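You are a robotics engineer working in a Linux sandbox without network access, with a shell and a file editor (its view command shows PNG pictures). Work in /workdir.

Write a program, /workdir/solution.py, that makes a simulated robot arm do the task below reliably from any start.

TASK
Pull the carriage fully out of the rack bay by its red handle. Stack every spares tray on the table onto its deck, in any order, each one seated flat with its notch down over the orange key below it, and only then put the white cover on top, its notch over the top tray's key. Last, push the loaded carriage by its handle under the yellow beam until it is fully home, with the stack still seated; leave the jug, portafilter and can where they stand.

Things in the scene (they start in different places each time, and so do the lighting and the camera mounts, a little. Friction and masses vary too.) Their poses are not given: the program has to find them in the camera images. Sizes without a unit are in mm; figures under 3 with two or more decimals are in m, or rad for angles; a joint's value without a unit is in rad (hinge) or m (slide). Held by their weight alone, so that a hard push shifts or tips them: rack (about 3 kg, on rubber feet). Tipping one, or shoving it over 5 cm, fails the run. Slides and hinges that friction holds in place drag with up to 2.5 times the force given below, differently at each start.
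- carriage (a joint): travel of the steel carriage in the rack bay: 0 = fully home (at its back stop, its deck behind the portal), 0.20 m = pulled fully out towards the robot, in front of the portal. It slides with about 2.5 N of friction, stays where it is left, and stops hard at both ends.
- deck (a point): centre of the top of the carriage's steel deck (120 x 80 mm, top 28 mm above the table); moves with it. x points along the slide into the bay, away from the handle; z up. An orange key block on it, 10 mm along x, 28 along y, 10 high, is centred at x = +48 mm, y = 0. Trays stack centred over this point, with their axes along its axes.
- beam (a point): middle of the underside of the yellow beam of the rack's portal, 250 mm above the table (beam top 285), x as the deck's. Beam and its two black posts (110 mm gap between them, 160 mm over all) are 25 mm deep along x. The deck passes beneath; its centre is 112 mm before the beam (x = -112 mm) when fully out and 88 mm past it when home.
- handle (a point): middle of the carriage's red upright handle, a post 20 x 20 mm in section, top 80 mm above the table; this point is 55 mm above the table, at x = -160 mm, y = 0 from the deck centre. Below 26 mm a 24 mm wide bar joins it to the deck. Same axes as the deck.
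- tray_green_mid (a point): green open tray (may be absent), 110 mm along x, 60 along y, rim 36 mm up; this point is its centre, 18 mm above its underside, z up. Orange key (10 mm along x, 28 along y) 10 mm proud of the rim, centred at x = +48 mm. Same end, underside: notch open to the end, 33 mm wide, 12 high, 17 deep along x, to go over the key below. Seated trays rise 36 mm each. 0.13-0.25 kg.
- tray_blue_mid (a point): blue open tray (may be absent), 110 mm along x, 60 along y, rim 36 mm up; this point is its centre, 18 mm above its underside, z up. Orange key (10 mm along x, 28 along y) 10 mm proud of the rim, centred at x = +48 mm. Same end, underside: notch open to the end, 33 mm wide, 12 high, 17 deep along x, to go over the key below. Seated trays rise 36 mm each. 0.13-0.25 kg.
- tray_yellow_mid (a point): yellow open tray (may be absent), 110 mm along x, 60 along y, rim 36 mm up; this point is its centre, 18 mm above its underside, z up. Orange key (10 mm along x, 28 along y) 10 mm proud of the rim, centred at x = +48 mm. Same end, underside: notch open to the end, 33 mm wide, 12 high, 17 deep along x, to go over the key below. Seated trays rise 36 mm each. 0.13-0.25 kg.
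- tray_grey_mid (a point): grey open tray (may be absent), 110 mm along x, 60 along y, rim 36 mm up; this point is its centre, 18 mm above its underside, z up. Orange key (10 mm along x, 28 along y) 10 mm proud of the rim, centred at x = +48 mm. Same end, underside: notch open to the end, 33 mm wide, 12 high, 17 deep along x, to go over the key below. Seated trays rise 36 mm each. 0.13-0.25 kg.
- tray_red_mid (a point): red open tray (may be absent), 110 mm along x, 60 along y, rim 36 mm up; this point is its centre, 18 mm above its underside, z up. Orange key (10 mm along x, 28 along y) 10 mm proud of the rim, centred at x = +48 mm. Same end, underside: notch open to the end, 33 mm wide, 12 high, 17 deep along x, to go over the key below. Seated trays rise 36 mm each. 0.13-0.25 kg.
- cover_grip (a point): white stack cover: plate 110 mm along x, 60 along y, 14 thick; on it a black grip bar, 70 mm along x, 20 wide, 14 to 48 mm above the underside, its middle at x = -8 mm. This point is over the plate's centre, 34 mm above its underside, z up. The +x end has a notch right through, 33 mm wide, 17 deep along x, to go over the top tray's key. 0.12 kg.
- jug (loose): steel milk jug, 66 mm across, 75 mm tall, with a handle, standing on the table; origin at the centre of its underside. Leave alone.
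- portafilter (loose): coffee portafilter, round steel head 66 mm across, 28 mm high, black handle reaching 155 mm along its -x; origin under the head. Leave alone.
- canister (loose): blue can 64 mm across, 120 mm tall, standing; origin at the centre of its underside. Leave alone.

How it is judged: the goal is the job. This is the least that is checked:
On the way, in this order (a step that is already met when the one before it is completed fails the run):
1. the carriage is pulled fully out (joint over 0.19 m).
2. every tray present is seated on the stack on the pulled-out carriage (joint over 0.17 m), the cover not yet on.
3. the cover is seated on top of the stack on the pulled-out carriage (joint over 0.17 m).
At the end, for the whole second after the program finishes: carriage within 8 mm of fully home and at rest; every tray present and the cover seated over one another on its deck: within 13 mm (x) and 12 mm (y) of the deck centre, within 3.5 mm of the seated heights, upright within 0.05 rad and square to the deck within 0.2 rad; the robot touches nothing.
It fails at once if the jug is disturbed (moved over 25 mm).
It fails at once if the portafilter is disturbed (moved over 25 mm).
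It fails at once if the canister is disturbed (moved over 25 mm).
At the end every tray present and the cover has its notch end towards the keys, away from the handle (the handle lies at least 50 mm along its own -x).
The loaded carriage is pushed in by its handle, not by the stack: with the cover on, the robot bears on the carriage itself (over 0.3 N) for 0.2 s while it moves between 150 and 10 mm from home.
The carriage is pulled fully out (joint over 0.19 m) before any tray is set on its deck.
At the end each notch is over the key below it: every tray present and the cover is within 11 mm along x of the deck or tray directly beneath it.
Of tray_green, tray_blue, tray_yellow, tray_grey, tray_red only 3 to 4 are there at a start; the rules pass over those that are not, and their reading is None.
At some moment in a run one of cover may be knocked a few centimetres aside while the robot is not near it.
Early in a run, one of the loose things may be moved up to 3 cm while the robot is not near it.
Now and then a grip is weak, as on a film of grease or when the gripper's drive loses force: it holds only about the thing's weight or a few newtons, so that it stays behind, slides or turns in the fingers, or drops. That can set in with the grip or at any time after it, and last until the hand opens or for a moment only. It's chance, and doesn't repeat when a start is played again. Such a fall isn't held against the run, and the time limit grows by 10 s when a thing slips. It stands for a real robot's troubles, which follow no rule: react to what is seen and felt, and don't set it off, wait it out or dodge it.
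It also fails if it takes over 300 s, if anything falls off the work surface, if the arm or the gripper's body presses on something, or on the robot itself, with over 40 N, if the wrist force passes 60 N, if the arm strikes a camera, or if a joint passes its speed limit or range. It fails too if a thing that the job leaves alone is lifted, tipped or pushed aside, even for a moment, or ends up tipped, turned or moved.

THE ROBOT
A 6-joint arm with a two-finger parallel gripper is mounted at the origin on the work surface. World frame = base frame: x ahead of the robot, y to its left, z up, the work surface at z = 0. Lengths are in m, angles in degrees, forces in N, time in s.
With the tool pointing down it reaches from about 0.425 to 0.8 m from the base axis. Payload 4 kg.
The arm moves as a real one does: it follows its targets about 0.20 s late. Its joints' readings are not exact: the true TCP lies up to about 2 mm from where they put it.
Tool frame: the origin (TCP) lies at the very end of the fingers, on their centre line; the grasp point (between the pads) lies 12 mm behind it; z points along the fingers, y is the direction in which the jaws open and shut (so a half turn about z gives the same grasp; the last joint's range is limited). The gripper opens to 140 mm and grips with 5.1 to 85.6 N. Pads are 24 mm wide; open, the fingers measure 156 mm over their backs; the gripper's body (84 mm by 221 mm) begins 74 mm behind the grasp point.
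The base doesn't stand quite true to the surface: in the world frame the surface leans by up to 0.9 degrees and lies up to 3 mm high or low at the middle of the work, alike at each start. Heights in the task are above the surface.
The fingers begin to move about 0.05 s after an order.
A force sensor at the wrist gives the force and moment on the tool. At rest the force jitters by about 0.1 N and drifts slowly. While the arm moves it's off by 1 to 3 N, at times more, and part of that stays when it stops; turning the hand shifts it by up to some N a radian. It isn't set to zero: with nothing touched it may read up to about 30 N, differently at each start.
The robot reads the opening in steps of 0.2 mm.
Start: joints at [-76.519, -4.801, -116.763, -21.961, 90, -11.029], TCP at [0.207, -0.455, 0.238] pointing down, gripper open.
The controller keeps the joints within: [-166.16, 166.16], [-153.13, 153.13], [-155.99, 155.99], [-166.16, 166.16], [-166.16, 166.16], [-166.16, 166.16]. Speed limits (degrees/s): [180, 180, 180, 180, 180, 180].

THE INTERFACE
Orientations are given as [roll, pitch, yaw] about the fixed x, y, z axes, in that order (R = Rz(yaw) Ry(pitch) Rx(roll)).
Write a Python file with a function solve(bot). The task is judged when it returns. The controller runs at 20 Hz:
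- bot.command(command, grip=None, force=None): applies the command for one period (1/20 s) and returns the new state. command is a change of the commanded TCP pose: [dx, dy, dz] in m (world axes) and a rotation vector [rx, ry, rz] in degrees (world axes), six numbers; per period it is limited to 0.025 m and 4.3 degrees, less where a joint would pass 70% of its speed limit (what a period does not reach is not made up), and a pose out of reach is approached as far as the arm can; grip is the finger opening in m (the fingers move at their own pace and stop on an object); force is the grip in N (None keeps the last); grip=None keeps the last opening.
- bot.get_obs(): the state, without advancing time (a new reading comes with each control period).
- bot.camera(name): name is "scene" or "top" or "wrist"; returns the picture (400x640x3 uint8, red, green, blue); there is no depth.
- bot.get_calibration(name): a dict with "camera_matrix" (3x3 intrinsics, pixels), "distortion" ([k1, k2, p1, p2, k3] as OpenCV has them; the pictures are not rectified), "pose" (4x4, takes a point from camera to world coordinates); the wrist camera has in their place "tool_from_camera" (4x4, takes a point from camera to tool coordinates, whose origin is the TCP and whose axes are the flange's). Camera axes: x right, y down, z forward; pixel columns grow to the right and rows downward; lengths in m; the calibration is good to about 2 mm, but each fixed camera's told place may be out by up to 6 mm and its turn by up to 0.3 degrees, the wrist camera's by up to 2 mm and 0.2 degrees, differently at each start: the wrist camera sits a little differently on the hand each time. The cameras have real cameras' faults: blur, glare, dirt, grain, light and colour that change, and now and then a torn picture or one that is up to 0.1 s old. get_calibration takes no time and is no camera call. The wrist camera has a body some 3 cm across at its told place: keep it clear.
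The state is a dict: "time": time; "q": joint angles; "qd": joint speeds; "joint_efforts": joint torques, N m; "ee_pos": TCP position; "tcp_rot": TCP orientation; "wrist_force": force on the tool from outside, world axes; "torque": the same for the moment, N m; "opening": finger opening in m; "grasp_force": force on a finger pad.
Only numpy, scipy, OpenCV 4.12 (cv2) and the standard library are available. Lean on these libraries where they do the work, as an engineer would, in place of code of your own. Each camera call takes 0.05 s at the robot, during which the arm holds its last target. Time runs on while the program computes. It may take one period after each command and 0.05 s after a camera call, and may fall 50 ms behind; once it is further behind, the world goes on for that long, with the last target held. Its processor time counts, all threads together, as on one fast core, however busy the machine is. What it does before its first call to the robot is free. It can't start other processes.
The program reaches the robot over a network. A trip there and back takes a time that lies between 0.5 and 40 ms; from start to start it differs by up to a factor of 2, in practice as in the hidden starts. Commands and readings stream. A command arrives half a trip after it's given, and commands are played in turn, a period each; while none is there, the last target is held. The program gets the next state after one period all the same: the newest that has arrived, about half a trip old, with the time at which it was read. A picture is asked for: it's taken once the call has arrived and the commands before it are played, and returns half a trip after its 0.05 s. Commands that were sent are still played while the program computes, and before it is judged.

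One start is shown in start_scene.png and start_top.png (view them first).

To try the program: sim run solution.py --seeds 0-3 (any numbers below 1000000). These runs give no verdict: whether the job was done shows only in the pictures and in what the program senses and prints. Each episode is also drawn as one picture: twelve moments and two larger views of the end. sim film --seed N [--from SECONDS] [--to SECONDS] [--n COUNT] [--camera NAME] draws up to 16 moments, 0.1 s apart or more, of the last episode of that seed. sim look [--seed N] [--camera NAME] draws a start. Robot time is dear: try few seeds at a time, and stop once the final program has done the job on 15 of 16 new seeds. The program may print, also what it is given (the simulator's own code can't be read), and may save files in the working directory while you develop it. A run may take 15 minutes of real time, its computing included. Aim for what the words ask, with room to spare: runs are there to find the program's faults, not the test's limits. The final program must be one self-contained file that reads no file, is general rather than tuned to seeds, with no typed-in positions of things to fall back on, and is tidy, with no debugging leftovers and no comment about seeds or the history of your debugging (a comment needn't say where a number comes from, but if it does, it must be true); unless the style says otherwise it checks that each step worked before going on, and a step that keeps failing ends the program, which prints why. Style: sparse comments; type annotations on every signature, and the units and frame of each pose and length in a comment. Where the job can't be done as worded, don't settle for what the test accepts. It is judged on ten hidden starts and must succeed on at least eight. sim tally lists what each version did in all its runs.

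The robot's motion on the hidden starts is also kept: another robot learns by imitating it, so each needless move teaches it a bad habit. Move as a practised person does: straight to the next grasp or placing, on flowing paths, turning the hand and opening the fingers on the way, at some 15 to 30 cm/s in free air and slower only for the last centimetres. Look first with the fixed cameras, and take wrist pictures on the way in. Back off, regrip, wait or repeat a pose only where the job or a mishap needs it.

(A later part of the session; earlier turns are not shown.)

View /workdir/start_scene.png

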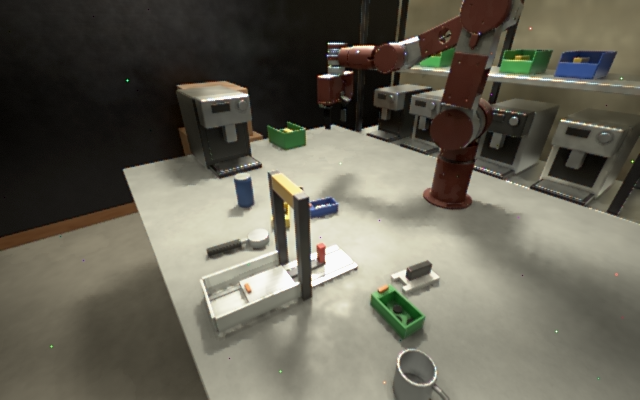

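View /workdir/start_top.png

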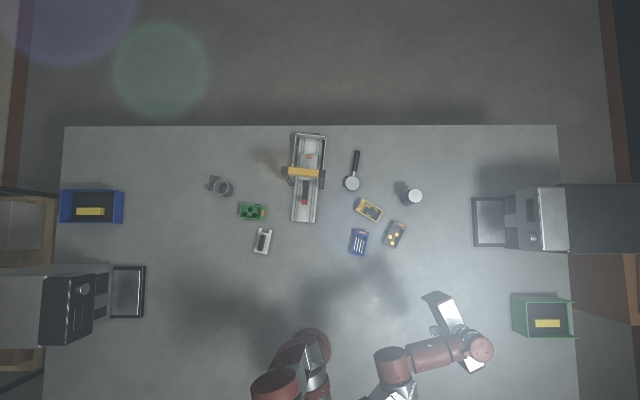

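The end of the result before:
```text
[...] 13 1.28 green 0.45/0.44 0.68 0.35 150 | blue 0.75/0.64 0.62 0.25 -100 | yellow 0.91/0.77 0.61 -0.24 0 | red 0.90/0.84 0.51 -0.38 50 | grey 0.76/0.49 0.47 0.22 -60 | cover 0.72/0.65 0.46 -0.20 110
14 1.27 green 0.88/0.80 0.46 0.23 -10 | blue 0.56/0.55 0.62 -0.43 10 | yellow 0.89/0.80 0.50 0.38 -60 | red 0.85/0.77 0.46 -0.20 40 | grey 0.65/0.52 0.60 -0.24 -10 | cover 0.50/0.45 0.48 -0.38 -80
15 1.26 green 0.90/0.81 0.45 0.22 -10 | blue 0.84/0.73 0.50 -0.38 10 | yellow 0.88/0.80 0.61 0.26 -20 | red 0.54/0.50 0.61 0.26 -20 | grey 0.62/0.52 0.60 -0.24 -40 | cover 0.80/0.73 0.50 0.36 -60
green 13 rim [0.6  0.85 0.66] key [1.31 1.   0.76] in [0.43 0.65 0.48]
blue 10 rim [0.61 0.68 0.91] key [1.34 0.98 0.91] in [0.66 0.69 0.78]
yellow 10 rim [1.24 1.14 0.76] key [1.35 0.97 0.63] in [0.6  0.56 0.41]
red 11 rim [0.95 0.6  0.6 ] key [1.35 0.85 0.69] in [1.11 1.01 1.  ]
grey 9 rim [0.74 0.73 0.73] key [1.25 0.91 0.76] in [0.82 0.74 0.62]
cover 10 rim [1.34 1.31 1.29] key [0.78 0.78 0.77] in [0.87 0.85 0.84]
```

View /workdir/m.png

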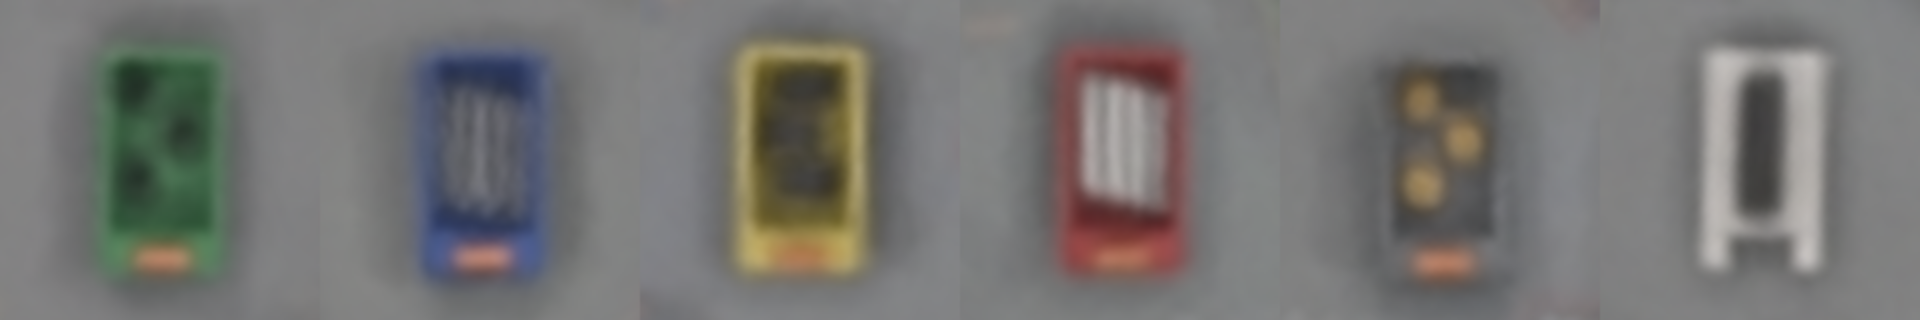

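```bash
cd /workdir; cat > dev/vis.py <<'E'
from __future__ import annotations

from dataclasses import dataclass
from itertools import product
from typing import Any, Callable, Sequence

import cv2
import numpy as np
from scipy.ndimage import gaussian_filter
from scipy.spatial.transform import Rotation

Array = np.ndarray
Colour = tuple[float, float, float]  # red, green, blue as multiples of the table's
Patch = tuple[float, float, float, float, float, Colour]  # centre x, y, size x, y, height: mm, thing frame

# Poses are 4x4 matrices and lengths are in m, in the world frame, unless a comment says otherwise.
# A tray's or the cover's frame is at the centre of its underside, x towards the notch.
# The carriage's frame is at the deck point, the portal's on the table below the beam point.

OPPONENT = np.array([[0.2, 0.2, 0.2], [0.7, -0.7, 0.0], [0.35, 0.35, -0.7]], np.float32)
HAND_ROW = 302  # the gripper's body fills the wrist picture from this row down


def pose(xyz: Sequence[float] = (0, 0, 0), yaw: float = 0, pitch: float = 0, roll: float = 0) -> Array:
    """Pose from a position in m and angles in degrees."""
    out = np.eye(4)
    out[:3, :3] = Rotation.from_euler("xyz", [roll, pitch, yaw], degrees=True).as_matrix()
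    out[:3, 3] = xyz
    return out


def yaw_of(frame: Array) -> float:
    return float(np.degrees(np.arctan2(frame[1, 0], frame[0, 0])))


def apply(frame: Array, points: Array) -> Array:
    return points @ frame[:3, :3].T + frame[:3, 3]


def lattice(reach: Sequence[float], step: float) -> Array:
    """Grid of offsets within +-reach on each axis, m."""
    axes = [np.arange(-round(r / step), round(r / step) + 1) * step for r in reach]
    return np.stack(np.meshgrid(*axes), -1).reshape(-1, len(reach))


def outline(x0: float, x1: float, half_y: float, z: float) -> list[tuple[float, ...]]:
    """The four sides of a level rectangle as (x, y, x', y', z), mm, thing frame."""
    return [(x0, -half_y, x1, -half_y, z), (x0, half_y, x1, half_y, z),
            (x0, -half_y, x0, half_y, z), (x1, -half_y, x1, half_y, z)]


class Model:
    """How a thing looks from above: coloured patches (later ones on top) and sharp edges."""

    def __init__(self, patches: Sequence[Patch], edges: Sequence[tuple[float, ...]] = ()) -> None:
        boxes = np.array([p[:4] for p in patches])
        low = (boxes[:, :2] - boxes[:, 2:] / 2).min(0) - 10
        high = (boxes[:, :2] + boxes[:, 2:] / 2).max(0) + 10
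        x, y = np.mgrid[low[0] + 0.5:high[0], low[1] + 0.5:high[1]]
        z = np.full(x.shape, float(patches[0][4]))
        colour = np.zeros(x.shape + (3,))
        for cx, cy, lx, ly, top, rgb in patches:
            inside = (abs(x - cx) < lx / 2) & (abs(y - cy) < ly / 2)
            z[inside], colour[inside] = top, OPPONENT @ np.log(rgb)
        self.samples = {}
        for grain in (10, 4):  # mm between samples
            pick = np.ix_(*[np.arange((n - 1) % grain // 2, n, grain) for n in x.shape])
            points = np.stack([x, y, z], -1)[pick].reshape(-1, 3) / 1000
            trend = np.linalg.qr(np.c_[np.ones(len(points)), points[:, :2]])[0]
            look = gaussian_filter(colour, (grain * 0.55, grain * 0.55, 0))[pick].reshape(-1, 3)
            look -= trend @ (trend.T @ look)
            basis = np.c_[look.ravel() / np.linalg.norm(look), np.kron(trend, np.eye(3))]
            self.samples[grain] = points, basis.astype(np.float32)
        pieces = []
        for x0, y0, x1, y1, top in edges:
            ends = np.linspace((x0, y0, top), (x1, y1, top), max(1, round(np.hypot(x1 - x0, y1 - y0) / 14)) + 1)
            pieces += [a + np.linspace(0.12, 0.88, 7)[:, None] * (b - a) for a, b in zip(ends, ends[1:])]
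        self.edges = np.array(pieces) / 1000  # piece, point, xyz: m, thing frame


ORANGE, BLACK, WHITE, STEEL = (1.6, 0.9, 0.55), (0.42, 0.42, 0.42), (1.45, 1.42, 1.38), (1.15, 1.15, 1.15)


def tray_model(body: Colour, floor: Colour, *contents: Patch) -> Model:
    patches = [(0, 0, 110, 60, 36, body), (-8, 0, 86, 52, 18, floor), *contents, (48, 0, 10, 28, 46, ORANGE)]
    return Model(patches, outline(-55, 55, 30, 36) + outline(-51, 35, 26, 36) + outline(43, 53, 14, 46))


SPOTS = ((15, -9), (-8, 9), (-31, -9))  # round parts in a tray: mm, tray frame
TRAYS = {
    "green": tray_model((0.45, 0.95, 0.52), (0.35, 0.68, 0.4), *[(x, y, 17, 17, 12, (0.3, 0.33, 0.3)) for x, y in SPOTS]),
    "blue": tray_model((0.45, 0.58, 1.1), (0.33, 0.4, 0.72), (-8, 0, 60, 40, 12, (0.75, 0.75, 0.8))),
    "yellow": tray_model((1.4, 1.22, 0.55), (0.85, 0.72, 0.33), (-8, 0, 66, 30, 15, (0.45, 0.43, 0.38))),
    "red": tray_model((1.2, 0.45, 0.45), (0.8, 0.3, 0.3), (-8, 0, 60, 40, 12, (1.25, 1.15, 1.15))),
    "grey": tray_model((0.85, 0.85, 0.85), (0.55, 0.55, 0.55), *[(x, y, 16, 16, 10, (1.4, 1.08, 0.6)) for x, y in SPOTS]),
}
COVER = Model(
    [(0, 0, 110, 60, 14, WHITE), (46.5, 0, 17, 33, 14, (0.8, 0.8, 0.8)), (-8, 0, 70, 20, 48, BLACK)],
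    outline(-55, 55, 30, 14)[:3] + outline(38, 55, 16.5, 14)[:3] + outline(-43, 27, 10, 48)
    + [(55, -30, 55, -16.5, 14), (55, 16.5, 55, 30, 14)])
MODELS = {**TRAYS, "cover": COVER}
PORTAL = Model([(0, 0, 25, 160, 285, BLACK), (0, 0, 25, 110, 285, (1.7, 1.35, 0.55))])
CARRIAGE = Model(
    [(-125, 0, 110, 40, -10, STEEL), (-112, 0, 84, 24, -2, BLACK), (-160, 0, 20, 20, 52, (1.4, 0.45, 0.45))],
    outline(-170, -150, 10, 52) + outline(-140, -60, 12, -2)[:2] + outline(-60, 30, 40, 0)[:3])
CAN = Model([(0, 0, 56, 56, 0, (1.0, 1.0, 1.0))])


@dataclass
class Fit:
    pose: Array  # of the thing, in the frame its view was placed in
    score: float


class View:
    """An undistorted picture in log opponent colours, and the pose of the camera that took it."""

    def __init__(self, picture: Array, matrix: Array, camera: Array, rows: int = 400) -> None:
        picture = picture[:rows]
        floor = 0.12 * np.median(picture[::8, ::8]) + 2
        self.colours = cv2.transform(cv2.LUT(picture, np.log(np.arange(256) + floor).astype(np.float32)), OPPONENT)
        self.projection = matrix @ np.linalg.inv(camera)[:3]
        self.focal, self.eye = matrix[0, 0], camera[:3, 3]

    def project(self, points: Array) -> Array:
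        rays = apply(self.projection, points)
        return rays[..., :2] / rays[..., 2:]

    def smoothed(self, grain: int, place: Array) -> tuple[Array, Array]:
        """The picture blurred to suit samples `grain` mm apart at `place` (m), and its projection."""
        sigma = 0.00045 * grain * self.focal / np.linalg.norm(place - self.eye)
        image, projection = self.colours, self.projection
        while sigma > 1.6:
            image, projection = cv2.pyrDown(image), np.diag([0.5, 0.5, 1]) @ projection
            sigma = np.sqrt(sigma ** 2 - 1) / 2
        return cv2.GaussianBlur(image, (0, 0), sigma), projection

    def scores(self, model: Model, grain: int, frames: Array, shifts: Array) -> Array:
        """Correlation of the model with the picture for each pose moved by each shift (m)."""
        points, basis = model.samples[grain]
        image, projection = self.smoothed(grain, frames[0, :3, 3] + shifts.mean(0))
        moved = (shifts @ projection[:, :3].T).astype(np.float32).T[:, :, None]
        out = []
        for frame in frames:
            rays = apply(projection @ frame, points).astype(np.float32).T[:, None] + moved
            seen = cv2.remap(image, rays[0] / rays[2], rays[1] / rays[2], cv2.INTER_LINEAR,
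                             borderMode=cv2.BORDER_REPLICATE).reshape(len(shifts), -1)
            parts = seen @ basis
            energy = np.einsum("ij,ij->i", seen, seen) - (parts[:, 1:] ** 2).sum(1)
            out.append(parts[:, 0] / np.sqrt(energy + 3e-4 * len(points)))
        return np.array(out)

    def best(self, model: Model, grain: int, frames: Sequence[Array], shifts: Array) -> Fit:
        table = self.scores(model, grain, np.array(frames), shifts)
        i, j = np.unravel_index(table.argmax(), table.shape)
        return Fit(pose(shifts[j]) @ frames[i], float(table[i, j]))

    def polish(self, model: Model, guess: Array) -> Fit:
        """Best match within about 8 mm and 10 degrees of the guess."""
        fit = self.best(model, 4, [guess @ pose(yaw=a) for a in (-8, -4, 0, 4, 8)], lattice((0.006, 0.006, 0), 0.003))
        return self.best(model, 4, [fit.pose @ pose(yaw=a) for a in (-2.6, -1.3, 0, 1.3, 2.6)],
                         lattice((0.002, 0.002, 0), 0.001))

    def search(self, model: Model, frames: Sequence[Array], shifts: Array, tries: int = 1) -> Fit:
        """Coarse search, then a polish of the best few places, each also turned end for end."""
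        table = self.scores(model, 10, np.array(frames), shifts)
        fits = []
        for _ in range(tries):
            i, j = np.unravel_index(table.argmax(), table.shape)
            guess = pose(shifts[j]) @ frames[i]
            fits.append(self.polish(model, guess))
            alike = np.array([f[:3, 0] @ frames[i][:3, 0] > 0 for f in frames])
            table[np.ix_(alike, np.linalg.norm(shifts - shifts[j], axis=1) < 0.04)] = -1
        return max(fits, key=lambda f: f.score)

    def busy(self, places: Array, share: float) -> Array:
        """The share of the places (m) around which the picture varies most."""
        fine, projection = self.smoothed(10, places.mean(0))
        detail = np.linalg.norm(fine - cv2.GaussianBlur(fine, (0, 0), 4), axis=2)
        rays = apply(projection, places + (0, 0, 0.03))
        pixels = (rays[:, None, :2] / rays[:, None, 2:]).astype(np.float32)
        value = cv2.remap(cv2.GaussianBlur(detail, (0, 0), 4), pixels, None, cv2.INTER_LINEAR).ravel()
        return places[value >= np.quantile(value, 1 - share)]

    def align(self, model: Model, guess: Array, slack: Sequence[float]) -> Fit:
        """Fit the model's edges. slack: expected error along (mm) and about (degrees) the thing's axes.

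        The score is the share of the edge pieces in sight that end up on an edge of the picture.
        """
        frame, total = guess, np.zeros(6)
        unit = np.array([1e-3] * 3 + [np.pi / 180] * 3) * slack
        across = np.arange(-9, 9.1, 0.5)  # pixels
        image = cv2.GaussianBlur(self.colours, (0, 0), 0.8)
        for widths in ((3, 3, 2.2, 2.2, 1.6, 1.6), (1.6, 1.2, 1.2, 1, 1)):
            pixels = self.project(apply(frame, model.edges))
            seen = ((pixels > 4) & (pixels < np.array(image.shape[1::-1]) - 5)).all((1, 2))
            if seen.sum() < 8:
                return Fit(guess, 0.0)
            pixels, middles = pixels[seen], model.edges[seen, 3]
            normals = (pixels[:, -1] - pixels[:, 0]) @ [[0, 1], [-1, 0]]
            normals /= np.linalg.norm(normals, axis=1, keepdims=True)
            grid = (pixels[:, :, None] + across[:, None] * normals[:, None, None]).astype(np.float32)
            lines = cv2.remap(image, grid.reshape(-1, len(across), 2), None, cv2.INTER_LINEAR,
                              borderMode=cv2.BORDER_REPLICATE).reshape(len(pixels), 7, -1, 3).mean(1)
            slope = np.linalg.norm(np.gradient(lines, axis=1), axis=2) ** 2
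            slope /= slope.max(1, keepdims=True) * 0.3 + slope + 0.3 * np.median(slope.max(1)) + 1e-9
            slope **= 2
            nudged = [self.project(apply(frame @ twist(u), middles)) for u in np.diag(unit * 1e-3)]
            jacobian = np.einsum("kni,ni->nk", np.array(nudged) - pixels[:, 3], normals) * 1e3
            step = np.zeros(6)
            for width in widths:
                for _ in range(2):
                    near = slope * np.exp(-0.5 * ((across - (jacobian @ step)[:, None]) / width) ** 2)
                    mass = near.sum(1)
                    weight = 4 * mass / (mass + 0.4)
                    offset = near @ across / (mass + 1e-9)
                    step = np.linalg.solve(jacobian.T * weight @ jacobian + np.eye(6),
                                           jacobian.T * weight @ offset - total)
            frame, total = frame @ twist(step * unit), total + step
        return Fit(frame, float(np.mean((mass > 0.25) & (abs(offset - jacobian @ step) < 0.5))))


def twist(motion: Array) -> Array:
    """Pose from a shift (m) and a rotation vector (rad)."""
    out = np.eye(4)
    out[:3, :3], out[:3, 3] = cv2.Rodrigues(motion[3:])[0], motion[:3]
    return out


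AROUND = [pose(yaw=a) for a in range(-180, 180, 15)]
_GRID = lattice((0.88, 0.6, 0), 0.008)
WORKSPACE = _GRID[(_GRID[:, 0] > 0.3) & (np.linalg.norm(_GRID, axis=1) < 0.85)]  # table within reach, m


def find_rack(view: View) -> tuple[Fit, Fit]:
    """The portal and the carriage, from the top camera."""
    through = view.eye + (WORKSPACE + (0, 0, 0.285) - view.eye) * view.eye[2] / (view.eye[2] - 0.285)
    places = view.busy(through, 0.15)
    places = view.eye + (places - view.eye) * (view.eye[2] - 0.285) / view.eye[2] - (0, 0, 0.285)
    portal = view.search(PORTAL, [pose(yaw=a) for a in range(-40, 41, 8)], places, 2)
    slide = lattice((0.108, 0.012, 0), 0.003) @ portal.pose[:3, :3].T
    carriage = view.best(CARRIAGE, 4, [portal.pose @ pose((-0.012, 0, 0.028))], slide)
    return portal, view.best(CARRIAGE, 4, [carriage.pose], lattice((0.003, 0.003, 0), 0.001))


def survey(view: View, names: Sequence[str], places: Array) -> dict[str, Fit]:
    return {name: view.search(MODELS[name], AROUND, places, 3) for name in names}
E
cat > dev/t1.py <<'E'
import sys,pickle,time,glob;sys.path.insert(0,'dev')
import os
from vis import *
cv2.setNumThreads(1)
cases=[]
for s in range(16):
    d=pickle.load(open(f'data/s{s}.pkl','rb'));cases.append((s,d['img']['top'][0],d['cal']['top']))
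M=np.mean([c[2]['pose'] for c in cases],0);u,_,v=np.linalg.svd(M[:3,:3]);M[:3,:3]=u@v
for f in sorted(glob.glob('looks/t*.png'))[:int(sys.argv[1])]: cases.append((f[7:10],cv2.imread(f)[...,::-1].copy(),dict(cases[0][2],pose=M)))
for s,im,cal in cases:
    t=time.process_time();v=View(im,cal['camera_matrix'],cal['pose'])
    p,c=find_rack(v);t1=time.process_time()
    loc=apply(np.linalg.inv(p.pose),WORKSPACE);pl=WORKSPACE[(abs(loc[:,1])>.09)|(loc[:,0]<-.22)]
    o=survey(v,MODELS,v.busy(pl,.2));rel=np.linalg.inv(p.pose)@c.pose
    print(s,f'{t1-t:.2f} {time.process_time()-t1:.2f} P {p.score:.2f} {p.pose[0,3]:.3f} {p.pose[1,3]:.3f} {yaw_of(p.pose):.1f} C {c.score:.2f} j{.088-rel[0,3]:.3f} y{rel[1,3]*1e3:.0f}',' | '.join(f'{k[:4]} {f.score:.2f} {f.pose[0,3]:.2f} {f.pose[1,3]:.2f} {yaw_of(f.pose):.0f}' for k,f in o.items()))
E
OMP_NUM_THREADS=1 python3 dev/t1.py 0
```

```text
0 0.06 0.51 P 0.82 0.707 0.051 8.0 C 0.81 j0.012 y-0 gree 0.51 0.69 0.40 -106 | blue 0.77 0.45 0.23 -40 | yell 0.77 0.59 -0.24 -83 | red 0.78 0.59 0.26 105 | grey 0.70 0.49 -0.37 55 | cove 0.78 0.49 0.38 -78
1 0.06 0.50 P 0.82 0.720 -0.030 -9.3 C 0.81 j0.038 y-0 gree 0.78 0.61 0.26 10 | blue 0.57 0.48 0.38 83 | yell 0.49 0.62 0.27 7 | red 0.32 0.50 -0.16 -127 | grey 0.62 0.47 -0.21 -109 | cove 0.80 0.60 -0.24 44
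2 0.05 0.49 P 0.84 0.711 -0.024 -6.7 C 0.79 j0.025 y-3 gree 0.73 0.50 0.38 -53 | blue 0.41 0.68 -0.39 -82 | yell 0.75 0.47 0.21 108 | red 0.79 0.60 -0.24 -42 | grey 0.65 0.47 -0.21 -37 | cove 0.89 0.51 -0.38 -90
3 0.05 0.50 P 0.85 0.701 -0.015 2.7 C 0.75 j0.001 y-2 gree 0.80 0.46 0.21 55 | blue 0.77 0.46 -0.21 -15 | yell 0.84 0.61 -0.26 -49 | red 0.32 0.52 0.45 -108 | grey 0.67 0.50 0.38 -113 | cove 0.89 0.49 -0.38 -108
4 0.05 0.50 P 0.86 0.720 -0.014 -8.0 C 0.87 j0.026 y-0 gree 0.82 0.49 0.38 85 | blue 0.43 0.60 0.25 46 | yell 0.49 0.49 0.39 85 | red 0.88 0.45 0.22 -1 | grey 0.71 0.60 0.25 45 | cove 0.82 0.48 -0.37 -35
5 0.06 0.48 P 0.85 0.720 0.012 -4.0 C 0.83 j-0.003 y-2 gree 0.77 0.46 -0.21 -102 | blue 0.45 0.64 -0.38 -74 | yell 0.46 0.70 0.33 -176 | red 0.80 0.59 -0.24 41 | grey 0.57 0.45 0.21 12 | cove 0.71 0.50 0.38 86
6 0.05 0.48 P 0.86 0.713 -0.014 -1.4 C 0.91 j0.047 y-1 gree 0.77 0.49 -0.39 42 | blue 0.73 0.50 0.38 -113 | yell 0.80 0.46 0.22 -102 | red 0.81 0.59 0.23 60 | grey 0.48 0.48 -0.40 -142 | cove 0.88 0.45 -0.21 -82
7 0.06 0.48 P 0.81 0.713 0.014 -4.0 C 0.83 j0.009 y-1 gree 0.80 0.49 -0.38 68 | blue 0.76 0.49 0.37 -55 | yell 0.80 0.60 0.24 115 | red 0.29 0.74 -0.19 -140 | grey 0.72 0.47 0.20 -67 | cove 0.85 0.59 -0.25 30
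8 0.05 0.50 P 0.87 0.708 0.038 5.3 C 0.91 j0.040 y-1 gree 0.69 0.48 -0.38 -89 | blue 0.80 0.46 0.21 -72 | yell 0.84 0.48 0.38 -56 | red 0.29 0.76 -0.17 82 | grey 0.47 0.71 0.43 142 | cove 0.84 0.59 -0.26 27
9 0.05 0.48 P 0.86 0.729 0.000 4.0 C 0.83 j0.033 y-3 gree 0.65 0.51 0.39 -108 | blue 0.68 0.48 0.23 -113 | yell 0.41 0.71 0.33 170 | red 0.80 0.51 -0.37 87 | grey 0.49 0.72 0.35 -57 | cove 0.90 0.61 -0.24 98
10 0.05 0.48 P 0.86 0.725 -0.030 -5.4 C 0.88 j0.022 y1 gree 0.52 0.68 0.37 -100 | blue 0.70 0.50 0.38 19 | yell 0.47 0.67 0.37 -115 | red 0.85 0.47 -0.22 4 | grey 0.64 0.45 0.23 -63 | cove 0.83 0.48 -0.38 -38
11 0.06 0.47 P 0.86 0.694 -0.015 -8.0 C 0.81 j0.007 y-1 gree 0.75 0.59 -0.25 102 | blue 0.77 0.48 0.36 38 | yell 0.54 0.45 -0.21 41 | red 0.71 0.46 0.20 -34 | grey 0.46 0.61 0.25 86 | cove 0.81 0.60 0.25 85
12 0.05 0.48 P 0.86 0.704 0.020 -5.3 C 0.87 j0.014 y1 gree 0.76 0.47 -0.22 91 | blue 0.41 0.45 0.22 38 | yell 0.80 0.48 0.38 -8 | red 0.76 0.50 -0.36 -100 | grey 0.71 0.45 0.22 40 | cove 0.79 0.61 0.24 -23
13 0.05 0.49 P 0.86 0.727 0.017 -4.0 C 0.76 j0.001 y-1 gree 0.48 0.69 0.35 147 | blue 0.69 0.62 0.25 -95 | yell 0.80 0.61 -0.23 4 | red 0.80 0.51 -0.38 55 | grey 0.60 0.47 0.23 -57 | cove 0.87 0.46 -0.21 106
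14 0.05 0.48 P 0.84 0.719 0.010 6.7 C 0.79 j0.030 y-0 gree 0.80 0.46 0.23 -8 | blue 0.40 0.66 -0.25 175 | yell 0.76 0.49 0.38 -61 | red 0.78 0.46 -0.20 38 | grey 0.55 0.60 -0.24 -10 | cove 0.78 0.48 -0.38 -76
15 0.06 0.49 P 0.77 0.716 0.008 -6.7 C 0.85 j0.025 y1 gree 0.81 0.45 0.22 -11 | blue 0.70 0.50 -0.37 12 | yell 0.79 0.61 0.26 -25 | red 0.26 0.72 -0.19 102 | grey 0.46 0.45 0.22 -12 | cove 0.82 0.50 0.37 -57
/workdir/dev/vis.py:72: RuntimeWarning: invalid value encountered in divide
  basis = np.c_[look.ravel() / np.linalg.norm(look), np.kron(trend, np.eye(3))]
```

```bash
cd /workdir; python3 - <<'E'
s=open('dev/vis.py').read()
s=s.replace('''edges: Sequence[tuple[float, ...]] = ()) -> None:
''','''edges: Sequence[tuple[float, ...]], hue: float) -> None:
        self.weights = np.array([1 - hue, hue])  # of brightness and of hue in a match
''')
s=s.replace('''            basis = np.c_[look.ravel() / np.linalg.norm(look), np.kron(trend, np.eye(3))]
''','''            looks = [(look * channels).ravel() / np.linalg.norm(look * channels) for channels in CHANNELS.T]
            basis = np.column_stack([*looks, np.kron(trend, np.eye(3))])
''')
s=s.replace("HAND_ROW =","CHANNELS = np.array([[1, 0], [0, 1], [0, 1]], np.float32)  # opponent colours -> brightness, hue\nHAND_ROW =")
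s=s.replace('''            energy = np.einsum("ij,ij->i", seen, seen) - (parts[:, 1:] ** 2).sum(1)
            out.append(parts[:, 0] / np.sqrt(energy + 3e-4 * len(points)))
''','''            energy = seen ** 2 @ groups - parts[:, 2:] ** 2 @ groups[:9]
            out.append(parts[:, :2] / np.sqrt(energy + 2e-4 * len(points)) @ model.weights)
''').replace('''        out = []
        for frame in frames:''','''        groups = np.tile(CHANNELS, (len(points), 1))
        out = []
        for frame in frames:''')
s=s.replace("outline(43, 53, 14, 46))","outline(43, 53, 14, 46), 0.7)").replace("(55, 16.5, 55, 30, 14)])","(55, 16.5, 55, 30, 14)], 0)").replace("(1.7, 1.35, 0.55))])","(1.7, 1.35, 0.55))], (), 0.6)").replace("outline(-60, 30, 40, 0)[:3])","outline(-60, 30, 40, 0)[:3], 0.6)")
s=s.replace("CAN = Model([(0, 0, 56, 56, 0, (1.0, 1.0, 1.0))])\n","")
s=s.replace('''        image, projection = self.colours, self.projection
        while sigma > 1.6:
            image, projection = cv2.pyrDown(image), np.diag([0.5, 0.5, 1]) @ projection
            sigma = np.sqrt(sigma ** 2 - 1) / 2
        return cv2.GaussianBlur(image, (0, 0), sigma), projection
''','''        if grain not in self.blurred:
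            image, projection = self.colours, self.projection
            while sigma > 1.6:
                image, projection = cv2.pyrDown(image), np.diag([0.5, 0.5, 1]) @ projection
                sigma = np.sqrt(sigma ** 2 - 1) / 2
            self.blurred[grain] = cv2.GaussianBlur(image, (0, 0), sigma), projection
        return self.blurred[grain]
''').replace("camera[:3, 3]\n\n    def project","camera[:3, 3]\n        self.blurred: dict[int, tuple[Array, Array]] = {}\n\n    def project")
open('dev/vis.py','w').write(s)
t=open('dev/t1.py').read()
t=t.replace("d['img']['top'][0]","np.median(d['img']['top'],0).astype('u1')")
t=t.replace("    print(s,","""    ks=sorted(o,key=lambda k:-o[k].score);keep={};rej=[]
    for k in ks:
        if all(np.linalg.norm(o[k].pose[:2,3]-f.pose[:2,3])>.055 for f in keep.values()): keep[k]=o[k]
        else: rej.append(k)
    ALL.append((s,im,v,keep));o=keep
    print(s,""").replace("for s,im,cal in cases:","ALL=[]\nfor s,im,cal in cases:").replace("{f.pose[0,3]:.2f} {f.pose[1,3]:.2f} {yaw_of(f.pose):.0f}","{yaw_of(f.pose):.0f}")
t+='''
T=[]
for s,im,v,keep in sorted(ALL,key=lambda a:min(abs(f.score-.42) for f in a[3].values()))[:12]:
    b=cv2.resize(im[120:280,190:450,::-1],None,fx=2.5,fy=2.5,interpolation=cv2.INTER_CUBIC)
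    for k,f in keep.items():
        p=((v.project(apply(f.pose,np.array([[0,0,.03],[.075,0,.03]])))-(190,120))*2.5).astype(int)
        cv2.line(b,tuple(p[0]),tuple(p[1]),(255,0,255),1);cv2.putText(b,f'{k} {f.score:.2f}',tuple(p[0]+(-30,40)),0,.5,(255,255,0),1)
    cv2.putText(b,str(s),(5,20),0,.7,(0,255,255),2);T.append(b)
cv2.imwrite('m.png',np.vstack([np.hstack(T[i*3:i*3+3]) for i in range(4)]))
'''
open('dev/t1.py','w').write(t)
E
OMP_NUM_THREADS=1 python3 dev/t1.py 60
```

View /workdir/m.png

```text
0 0.05 0.45 P 0.81 0.706 0.051 6.7 C 0.84 j0.012 y-2 yell 0.81 -83 | blue 0.80 -40 | red 0.80 106 | cove 0.78 -78 | grey 0.73 56 | gree 0.37 64
1 0.05 0.45 P 0.81 0.720 -0.030 -8.0 C 0.83 j0.039 y2 gree 0.82 10 | cove 0.81 44 | blue 0.69 83 | grey 0.67 -109 | red 0.34 -138
2 0.05 0.44 P 0.86 0.711 -0.024 -6.7 C 0.83 j0.025 y-2 cove 0.90 -90 | red 0.80 -42 | yell 0.79 108 | gree 0.77 -53 | grey 0.68 -37 | blue 0.44 -78
3 0.05 0.45 P 0.85 0.701 -0.016 2.7 C 0.78 j0.001 y0 cove 0.89 -108 | yell 0.85 -49 | gree 0.84 55 | blue 0.80 -16 | grey 0.71 -115 | red 0.32 -100
4 0.05 0.46 P 0.86 0.720 -0.014 -8.0 C 0.88 j0.025 y0 red 0.88 -1 | gree 0.83 85 | cove 0.83 -35 | grey 0.71 46 | blue 0.43 -71
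5 0.05 0.46 P 0.86 0.720 0.012 -4.0 C 0.84 j-0.001 y-2 red 0.82 41 | gree 0.80 -104 | cove 0.71 86 | grey 0.65 14 | blue 0.47 -74
6 0.05 0.45 P 0.88 0.713 -0.014 -1.3 C 0.92 j0.047 y-1 cove 0.89 -82 | red 0.83 60 | yell 0.81 -102 | gree 0.80 42 | blue 0.76 -113
7 0.05 0.45 P 0.82 0.712 0.014 -4.0 C 0.85 j0.008 y-0 cove 0.85 30 | gree 0.84 68 | yell 0.81 115 | blue 0.79 -56 | grey 0.74 -67 | red 0.27 -93
8 0.05 0.46 P 0.88 0.708 0.037 5.3 C 0.91 j0.041 y0 yell 0.85 -56 | cove 0.84 27 | blue 0.83 -72 | gree 0.75 -91
9 0.05 0.46 P 0.88 0.730 -0.001 4.0 C 0.84 j0.033 y-2 cove 0.92 98 | red 0.83 87 | blue 0.77 -113 | gree 0.74 -108 | yell 0.32 -90
10 0.05 0.48 P 0.86 0.725 -0.030 -5.4 C 0.89 j0.021 y1 red 0.86 4 | cove 0.83 -38 | blue 0.75 19 | grey 0.67 -63 | yell 0.39 -95 | gree 0.30 140
11 0.05 0.46 P 0.87 0.694 -0.015 -8.0 C 0.80 j0.007 y0 cove 0.82 85 | blue 0.77 38 | gree 0.77 102 | red 0.74 -34 | yell 0.53 41
12 0.05 0.47 P 0.87 0.704 0.020 -5.3 C 0.89 j0.013 y1 yell 0.82 -8 | red 0.81 -100 | gree 0.81 91 | cove 0.79 -23 | grey 0.72 38 | blue 0.51 -85
13 0.05 0.46 P 0.83 0.727 0.017 -4.0 C 0.79 j0.001 y-1 cove 0.88 106 | yell 0.84 4 | red 0.82 55 | blue 0.78 -95 | grey 0.67 -57
14 0.05 0.45 P 0.83 0.719 0.010 6.7 C 0.83 j0.030 y-0 gree 0.81 -8 | red 0.80 38 | yell 0.79 -63 | cove 0.78 -76 | grey 0.60 -10 | blue 0.44 -79
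15 0.05 0.45 P 0.80 0.716 0.008 -6.7 C 0.87 j0.024 y1 gree 0.84 -10 | cove 0.83 -57 | yell 0.82 -25 | blue 0.74 12 | grey 0.60 -40 | red 0.23 160
100 0.05 0.45 P 0.83 0.719 0.010 -6.6 C 0.89 j0.045 y-2 red 0.81 84 | cove 0.79 -25 | blue 0.73 31 | grey 0.58 116 | gree 0.30 89
101 0.05 0.47 P 0.84 0.744 -0.017 2.6 C 0.87 j0.010 y-5 cove 0.85 108 | gree 0.80 108 | blue 0.76 -8 | grey 0.57 1 | red 0.32 -63
102 0.05 0.46 P 0.81 0.696 0.017 -2.6 C 0.90 j0.032 y-3 yell 0.83 98 | gree 0.80 115 | cove 0.72 5 | grey 0.60 98 | blue 0.50 -65 | red 0.26 -84
103 0.06 0.44 P 0.85 0.725 0.009 6.7 C 0.90 j0.037 y-4 gree 0.85 46 | cove 0.85 -109 | yell 0.81 -55 | grey 0.67 -68 | blue 0.43 -67 | red 0.33 132
104 0.05 0.44 P 0.82 0.724 0.011 -5.3 C 0.87 j0.014 y3 cove 0.86 50 | red 0.86 108 | blue 0.80 59 | grey 0.52 14 | gree 0.34 83
105 0.05 0.44 P 0.73 0.722 0.018 1.3 C 0.80 j0.021 y1 cove 0.82 -27 | yell 0.79 -10 | blue 0.75 -68 | gree 0.75 23 | grey 0.58 53
106 0.05 0.44 P 0.88 0.726 -0.028 2.7 C 0.87 j0.044 y-5 cove 0.89 91 | red 0.86 -94 | yell 0.76 50 | blue 0.71 111 | grey 0.69 -104
107 0.06 0.45 P 0.86 0.728 0.023 5.3 C 0.90 j0.018 y-0 cove 0.88 -48 | red 0.85 52 | yell 0.85 -49 | gree 0.83 -75 | grey 0.72 -46 | blue 0.43 -79
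108 0.05 0.45 P 0.76 0.708 -0.007 -2.7 C 0.83 j0.013 y-1 cove 0.76 7 | red 0.74 -30 | blue 0.70 -20 | grey 0.60 -100
109 0.06 0.45 P 0.85 0.722 0.024 -4.0 C 0.88 j0.026 y6 yell 0.85 104 | cove 0.85 44 | red 0.81 89 | blue 0.78 38
110 0.05 0.45 P 0.84 0.717 -0.013 0.0 C 0.87 j0.011 y-4 gree 0.85 -91 | cove 0.82 50 | blue 0.81 -100 | grey 0.63 75 | red 0.32 41
111 0.06 0.44 P 0.84 0.690 -0.007 2.7 C 0.89 j0.032 y0 cove 0.79 -63 | gree 0.78 -56 | yell 0.75 -40 | grey 0.65 82 | blue 0.46 -70
112 0.06 0.46 P 0.85 0.714 0.009 -8.0 C 0.81 j0.000 y-2 gree 0.86 -44 | cove 0.85 -5 | yell 0.82 -72 | blue 0.80 106 | red 0.78 -71
113 0.06 0.45 P 0.86 0.696 -0.032 2.7 C 0.91 j0.022 y-4 gree 0.81 -104 | blue 0.80 -46 | yell 0.79 76 | cove 0.77 0 | grey 0.71 82
114 0.06 0.45 P 0.80 0.732 -0.021 2.7 C 0.86 j0.024 y-2 cove 0.90 -95 | gree 0.83 90 | red 0.79 -65 | blue 0.76 14
115 0.06 0.46 P 0.81 0.739 0.023 6.7 C 0.76 j0.000 y-4 cove 0.76 -106 | gree 0.74 -64 | red 0.69 87 | grey 0.58 -63 | blue 0.43 -63
116 0.06 0.45 P 0.83 0.710 0.045 9.3 C 0.75 j0.023 y-1 gree 0.78 -41 | cove 0.73 -5 | yell 0.72 105 | grey 0.55 64 | blue 0.45 -74
117 0.06 0.45 P 0.81 0.709 -0.032 -1.3 C 0.83 j0.022 y0 yell 0.80 40 | cove 0.80 -98 | blue 0.79 -113 | grey 0.63 93
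118 0.06 0.47 P 0.84 0.739 0.004 -4.0 C 0.79 j0.022 y-8 cove 0.92 -78 | gree 0.80 -14 | yell 0.76 3 | grey 0.71 116 | blue 0.46 -74
119 0.06 0.46 P 0.86 0.729 -0.007 -5.3 C 0.88 j0.032 y-7 cove 0.82 110 | yell 0.73 -83 | grey 0.65 7 | blue 0.63 -70 | red 0.33 -156
120 0.06 0.46 P 0.87 0.719 -0.014 2.7 C 0.89 j0.024 y1 yell 0.82 4 | cove 0.79 65 | red 0.79 91 | grey 0.73 -82 | gree 0.48 -154 | blue 0.45 -78
121 0.06 0.47 P 0.86 0.700 0.001 2.7 C 0.89 j0.029 y-1 yell 0.80 52 | cove 0.79 -97 | red 0.77 1 | blue 0.77 102 | gree 0.34 -149
122 0.06 0.47 P 0.77 0.733 -0.032 -2.7 C 0.82 j0.036 y-2 cove 0.87 -105 | gree 0.85 95 | yell 0.81 -55 | red 0.79 -46 | grey 0.66 29 | blue 0.45 -75
123 0.06 0.45 P 0.82 0.717 -0.030 -4.0 C 0.82 j0.004 y2 yell 0.80 98 | red 0.77 -71 | cove 0.76 95 | gree 0.73 74 | grey 0.68 -63 | blue 0.36 -67
124 0.06 0.45 P 0.83 0.719 0.017 5.3 C 0.86 j0.029 y-6 yell 0.83 38 | gree 0.81 -12 | blue 0.79 113 | red 0.77 -45 | cove 0.58 18
125 0.05 0.45 P 0.83 0.738 -0.015 -4.0 C 0.76 j0.002 y-2 cove 0.88 83 | yell 0.71 -50 | gree 0.65 -40 | grey 0.64 -55 | blue 0.47 -68
126 0.06 0.46 P 0.80 0.709 0.045 8.0 C 0.85 j-0.001 y-3 gree 0.85 8 | red 0.80 -46 | blue 0.79 -90 | cove 0.78 67 | grey 0.63 -38
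127 0.06 0.44 P 0.77 0.687 0.005 6.7 C 0.83 j0.014 y2 cove 0.81 7 | gree 0.76 -53 | blue 0.76 102 | grey 0.66 -95 | red 0.25 57
128 0.06 0.44 P 0.85 0.732 0.002 -1.3 C 0.86 j-0.006 y3 yell 0.87 110 | cove 0.85 -27 | gree 0.83 3 | blue 0.81 74
129 0.06 0.44 P 0.88 0.693 -0.018 8.0 C 0.90 j0.035 y-6 gree 0.85 97 | blue 0.84 -102 | red 0.82 75 | grey 0.75 -27 | cove 0.72 -4
130 0.06 0.44 P 0.86 0.696 -0.017 -2.7 C 0.87 j0.037 y-2 gree 0.85 49 | blue 0.82 45 | yell 0.79 -4 | cove 0.71 22
131 0.06 0.45 P 0.87 0.734 -0.014 -5.4 C 0.85 j-0.001 y-5 gree 0.84 30 | red 0.82 76 | blue 0.82 50 | cove 0.80 64 | grey 0.76 -56
132 0.06 0.45 P 0.79 0.682 0.025 9.4 C 0.86 j0.044 y1 cove 0.84 -64 | yell 0.81 61 | red 0.76 68 | gree 0.74 109 | blue 0.45 -67
133 0.06 0.44 P 0.86 0.707 -0.010 2.7 C 0.80 j0.029 y-7 cove 0.92 102 | red 0.82 22 | yell 0.81 65 | gree 0.80 19 | blue 0.75 -65
134 0.06 0.44 P 0.85 0.725 0.021 6.6 C 0.80 j0.010 y4 cove 0.79 18 | yell 0.79 -49 | red 0.78 -40 | blue 0.77 -104 | grey 0.70 -53 | gree 0.41 112
135 0.05 0.43 P 0.87 0.705 0.010 9.3 C 0.86 j0.011 y-1 blue 0.84 -89 | yell 0.81 110 | red 0.81 48 | cove 0.69 -42 | gree 0.33 89
136 0.06 0.45 P 0.87 0.718 -0.024 -1.4 C 0.92 j0.034 y0 cove 0.89 1 | yell 0.82 50 | red 0.80 22 | blue 0.79 -85 | grey 0.64 105
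137 0.06 0.45 P 0.79 0.735 -0.018 2.7 C 0.87 j0.016 y-3 gree 0.83 -98 | yell 0.80 41 | cove 0.77 110 | blue 0.73 68 | red 0.36 -169
138 0.06 0.45 P 0.82 0.713 0.048 9.3 C 0.86 j0.038 y-1 cove 0.90 -55 | red 0.85 -106 | yell 0.81 -44 | blue 0.73 -67 | grey 0.69 -22 | gree 0.30 -127
139 0.05 0.43 P 0.87 0.705 -0.010 -8.0 C 0.86 j0.042 y2 gree 0.86 83 | yell 0.85 34 | red 0.81 3 | cove 0.81 101 | grey 0.72 -110 | blue 0.43 -71
140 0.05 0.43 P 0.78 0.716 0.011 -4.0 C 0.85 j0.026 y7 cove 0.86 56 | gree 0.82 -76 | blue 0.76 -106 | grey 0.61 64 | red 0.38 96
141 0.05 0.44 P 0.89 0.713 0.004 -4.0 C 0.87 j0.025 y-6 blue 0.83 -95 | yell 0.83 -56 | cove 0.79 -29 | red 0.78 80 | grey 0.59 -23 | gree 0.30 71
142 0.06 0.43 P 0.83 0.707 -0.007 9.3 C 0.85 j0.033 y-3 cove 0.88 83 | blue 0.82 -64 | red 0.77 101 | yell 0.67 78 | gree 0.34 -123
143 0.06 0.44 P 0.84 0.713 0.019 4.0 C 0.87 j0.031 y-1 gree 0.81 -10 | blue 0.80 -42 | red 0.79 -104 | cove 0.68 -170 | yell 0.68 35
144 0.06 0.46 P 0.83 0.705 -0.027 -6.7 C 0.89 j0.013 y2 red 0.84 35 | yell 0.79 79 | cove 0.77 78 | blue 0.68 -75 | gree 0.35 -53
145 0.06 0.45 P 0.84 0.702 -0.020 -5.3 C 0.85 j0.050 y-8 red 0.78 80 | gree 0.75 -53 | yell 0.74 34 | cove 0.74 -19 | grey 0.58 35 | blue 0.46 -67
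146 0.05 0.45 P 0.84 0.716 -0.002 -1.3 C 0.83 j0.049 y7 cove 0.83 112 | yell 0.82 30 | gree 0.79 -95 | blue 0.76 -89
147 0.05 0.44 P 0.85 0.714 0.012 2.6 C 0.88 j0.034 y-1 cove 0.85 68 | gree 0.81 -22 | yell 0.79 -101 | grey 0.64 44 | blue 0.51 -65
148 0.05 0.45 P 0.81 0.696 0.011 4.0 C 0.83 j0.017 y-4 cove 0.90 -46 | gree 0.82 27 | yell 0.81 109 | blue 0.80 115 | red 0.79 -52 | grey 0.43 164
149 0.06 0.45 P 0.81 0.700 -0.018 4.0 C 0.84 j0.021 y-1 red 0.78 -78 | yell 0.76 70 | blue 0.75 104 | cove 0.68 31
150 0.06 0.46 P 0.85 0.703 0.020 -2.7 C 0.74 j0.035 y2 red 0.68 -78 | cove 0.66 101 | blue 0.62 95 | grey 0.51 18
151 0.06 0.46 P 0.83 0.705 -0.010 2.7 C 0.75 j0.018 y4 cove 0.87 -100 | blue 0.79 19 | gree 0.66 -18 | yell 0.65 42
152 0.06 0.45 P 0.84 0.712 -0.021 1.3 C 0.87 j0.021 y-2 red 0.82 61 | gree 0.74 -38 | cove 0.73 -1 | grey 0.72 87 | blue 0.45 -71
153 0.06 0.44 P 0.84 0.720 0.014 4.0 C 0.87 j0.013 y2 cove 0.87 35 | yell 0.83 -26 | gree 0.79 95 | blue 0.72 -97 | grey 0.63 91
154 0.06 0.44 P 0.86 0.706 0.012 -5.3 C 0.90 j0.046 y3 yell 0.83 56 | red 0.81 109 | cove 0.77 -37 | grey 0.65 27 | blue 0.46 -61
155 0.06 0.45 P 0.84 0.687 0.037 1.3 C 0.85 j0.010 y2 cove 0.79 -70 | blue 0.78 -95 | gree 0.75 -34 | grey 0.66 -80 | red 0.32 -114
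156 0.06 0.44 P 0.79 0.691 -0.056 -4.0 C 0.84 j0.011 y-1 cove 0.86 70 | yell 0.84 -26 | red 0.80 87 | gree 0.76 -63 | grey 0.56 -112 | blue 0.46 -74
157 0.05 0.44 P 0.89 0.700 0.021 -5.3 C 0.89 j0.016 y4 yell 0.83 83 | red 0.79 -104 | cove 0.68 -46 | grey 0.68 -95 | gree 0.47 65 | blue 0.47 -75
158 0.05 0.45 P 0.82 0.718 0.027 2.7 C 0.75 j0.041 y-2 cove 0.81 35 | gree 0.74 -80 | blue 0.72 4 | grey 0.65 -93 | red 0.58 0
159 0.05 0.45 P 0.82 0.706 -0.011 -2.7 C 0.86 j0.047 y-6 cove 0.85 -41 | yell 0.85 55 | red 0.82 76 | blue 0.72 -76 | grey 0.58 89
```

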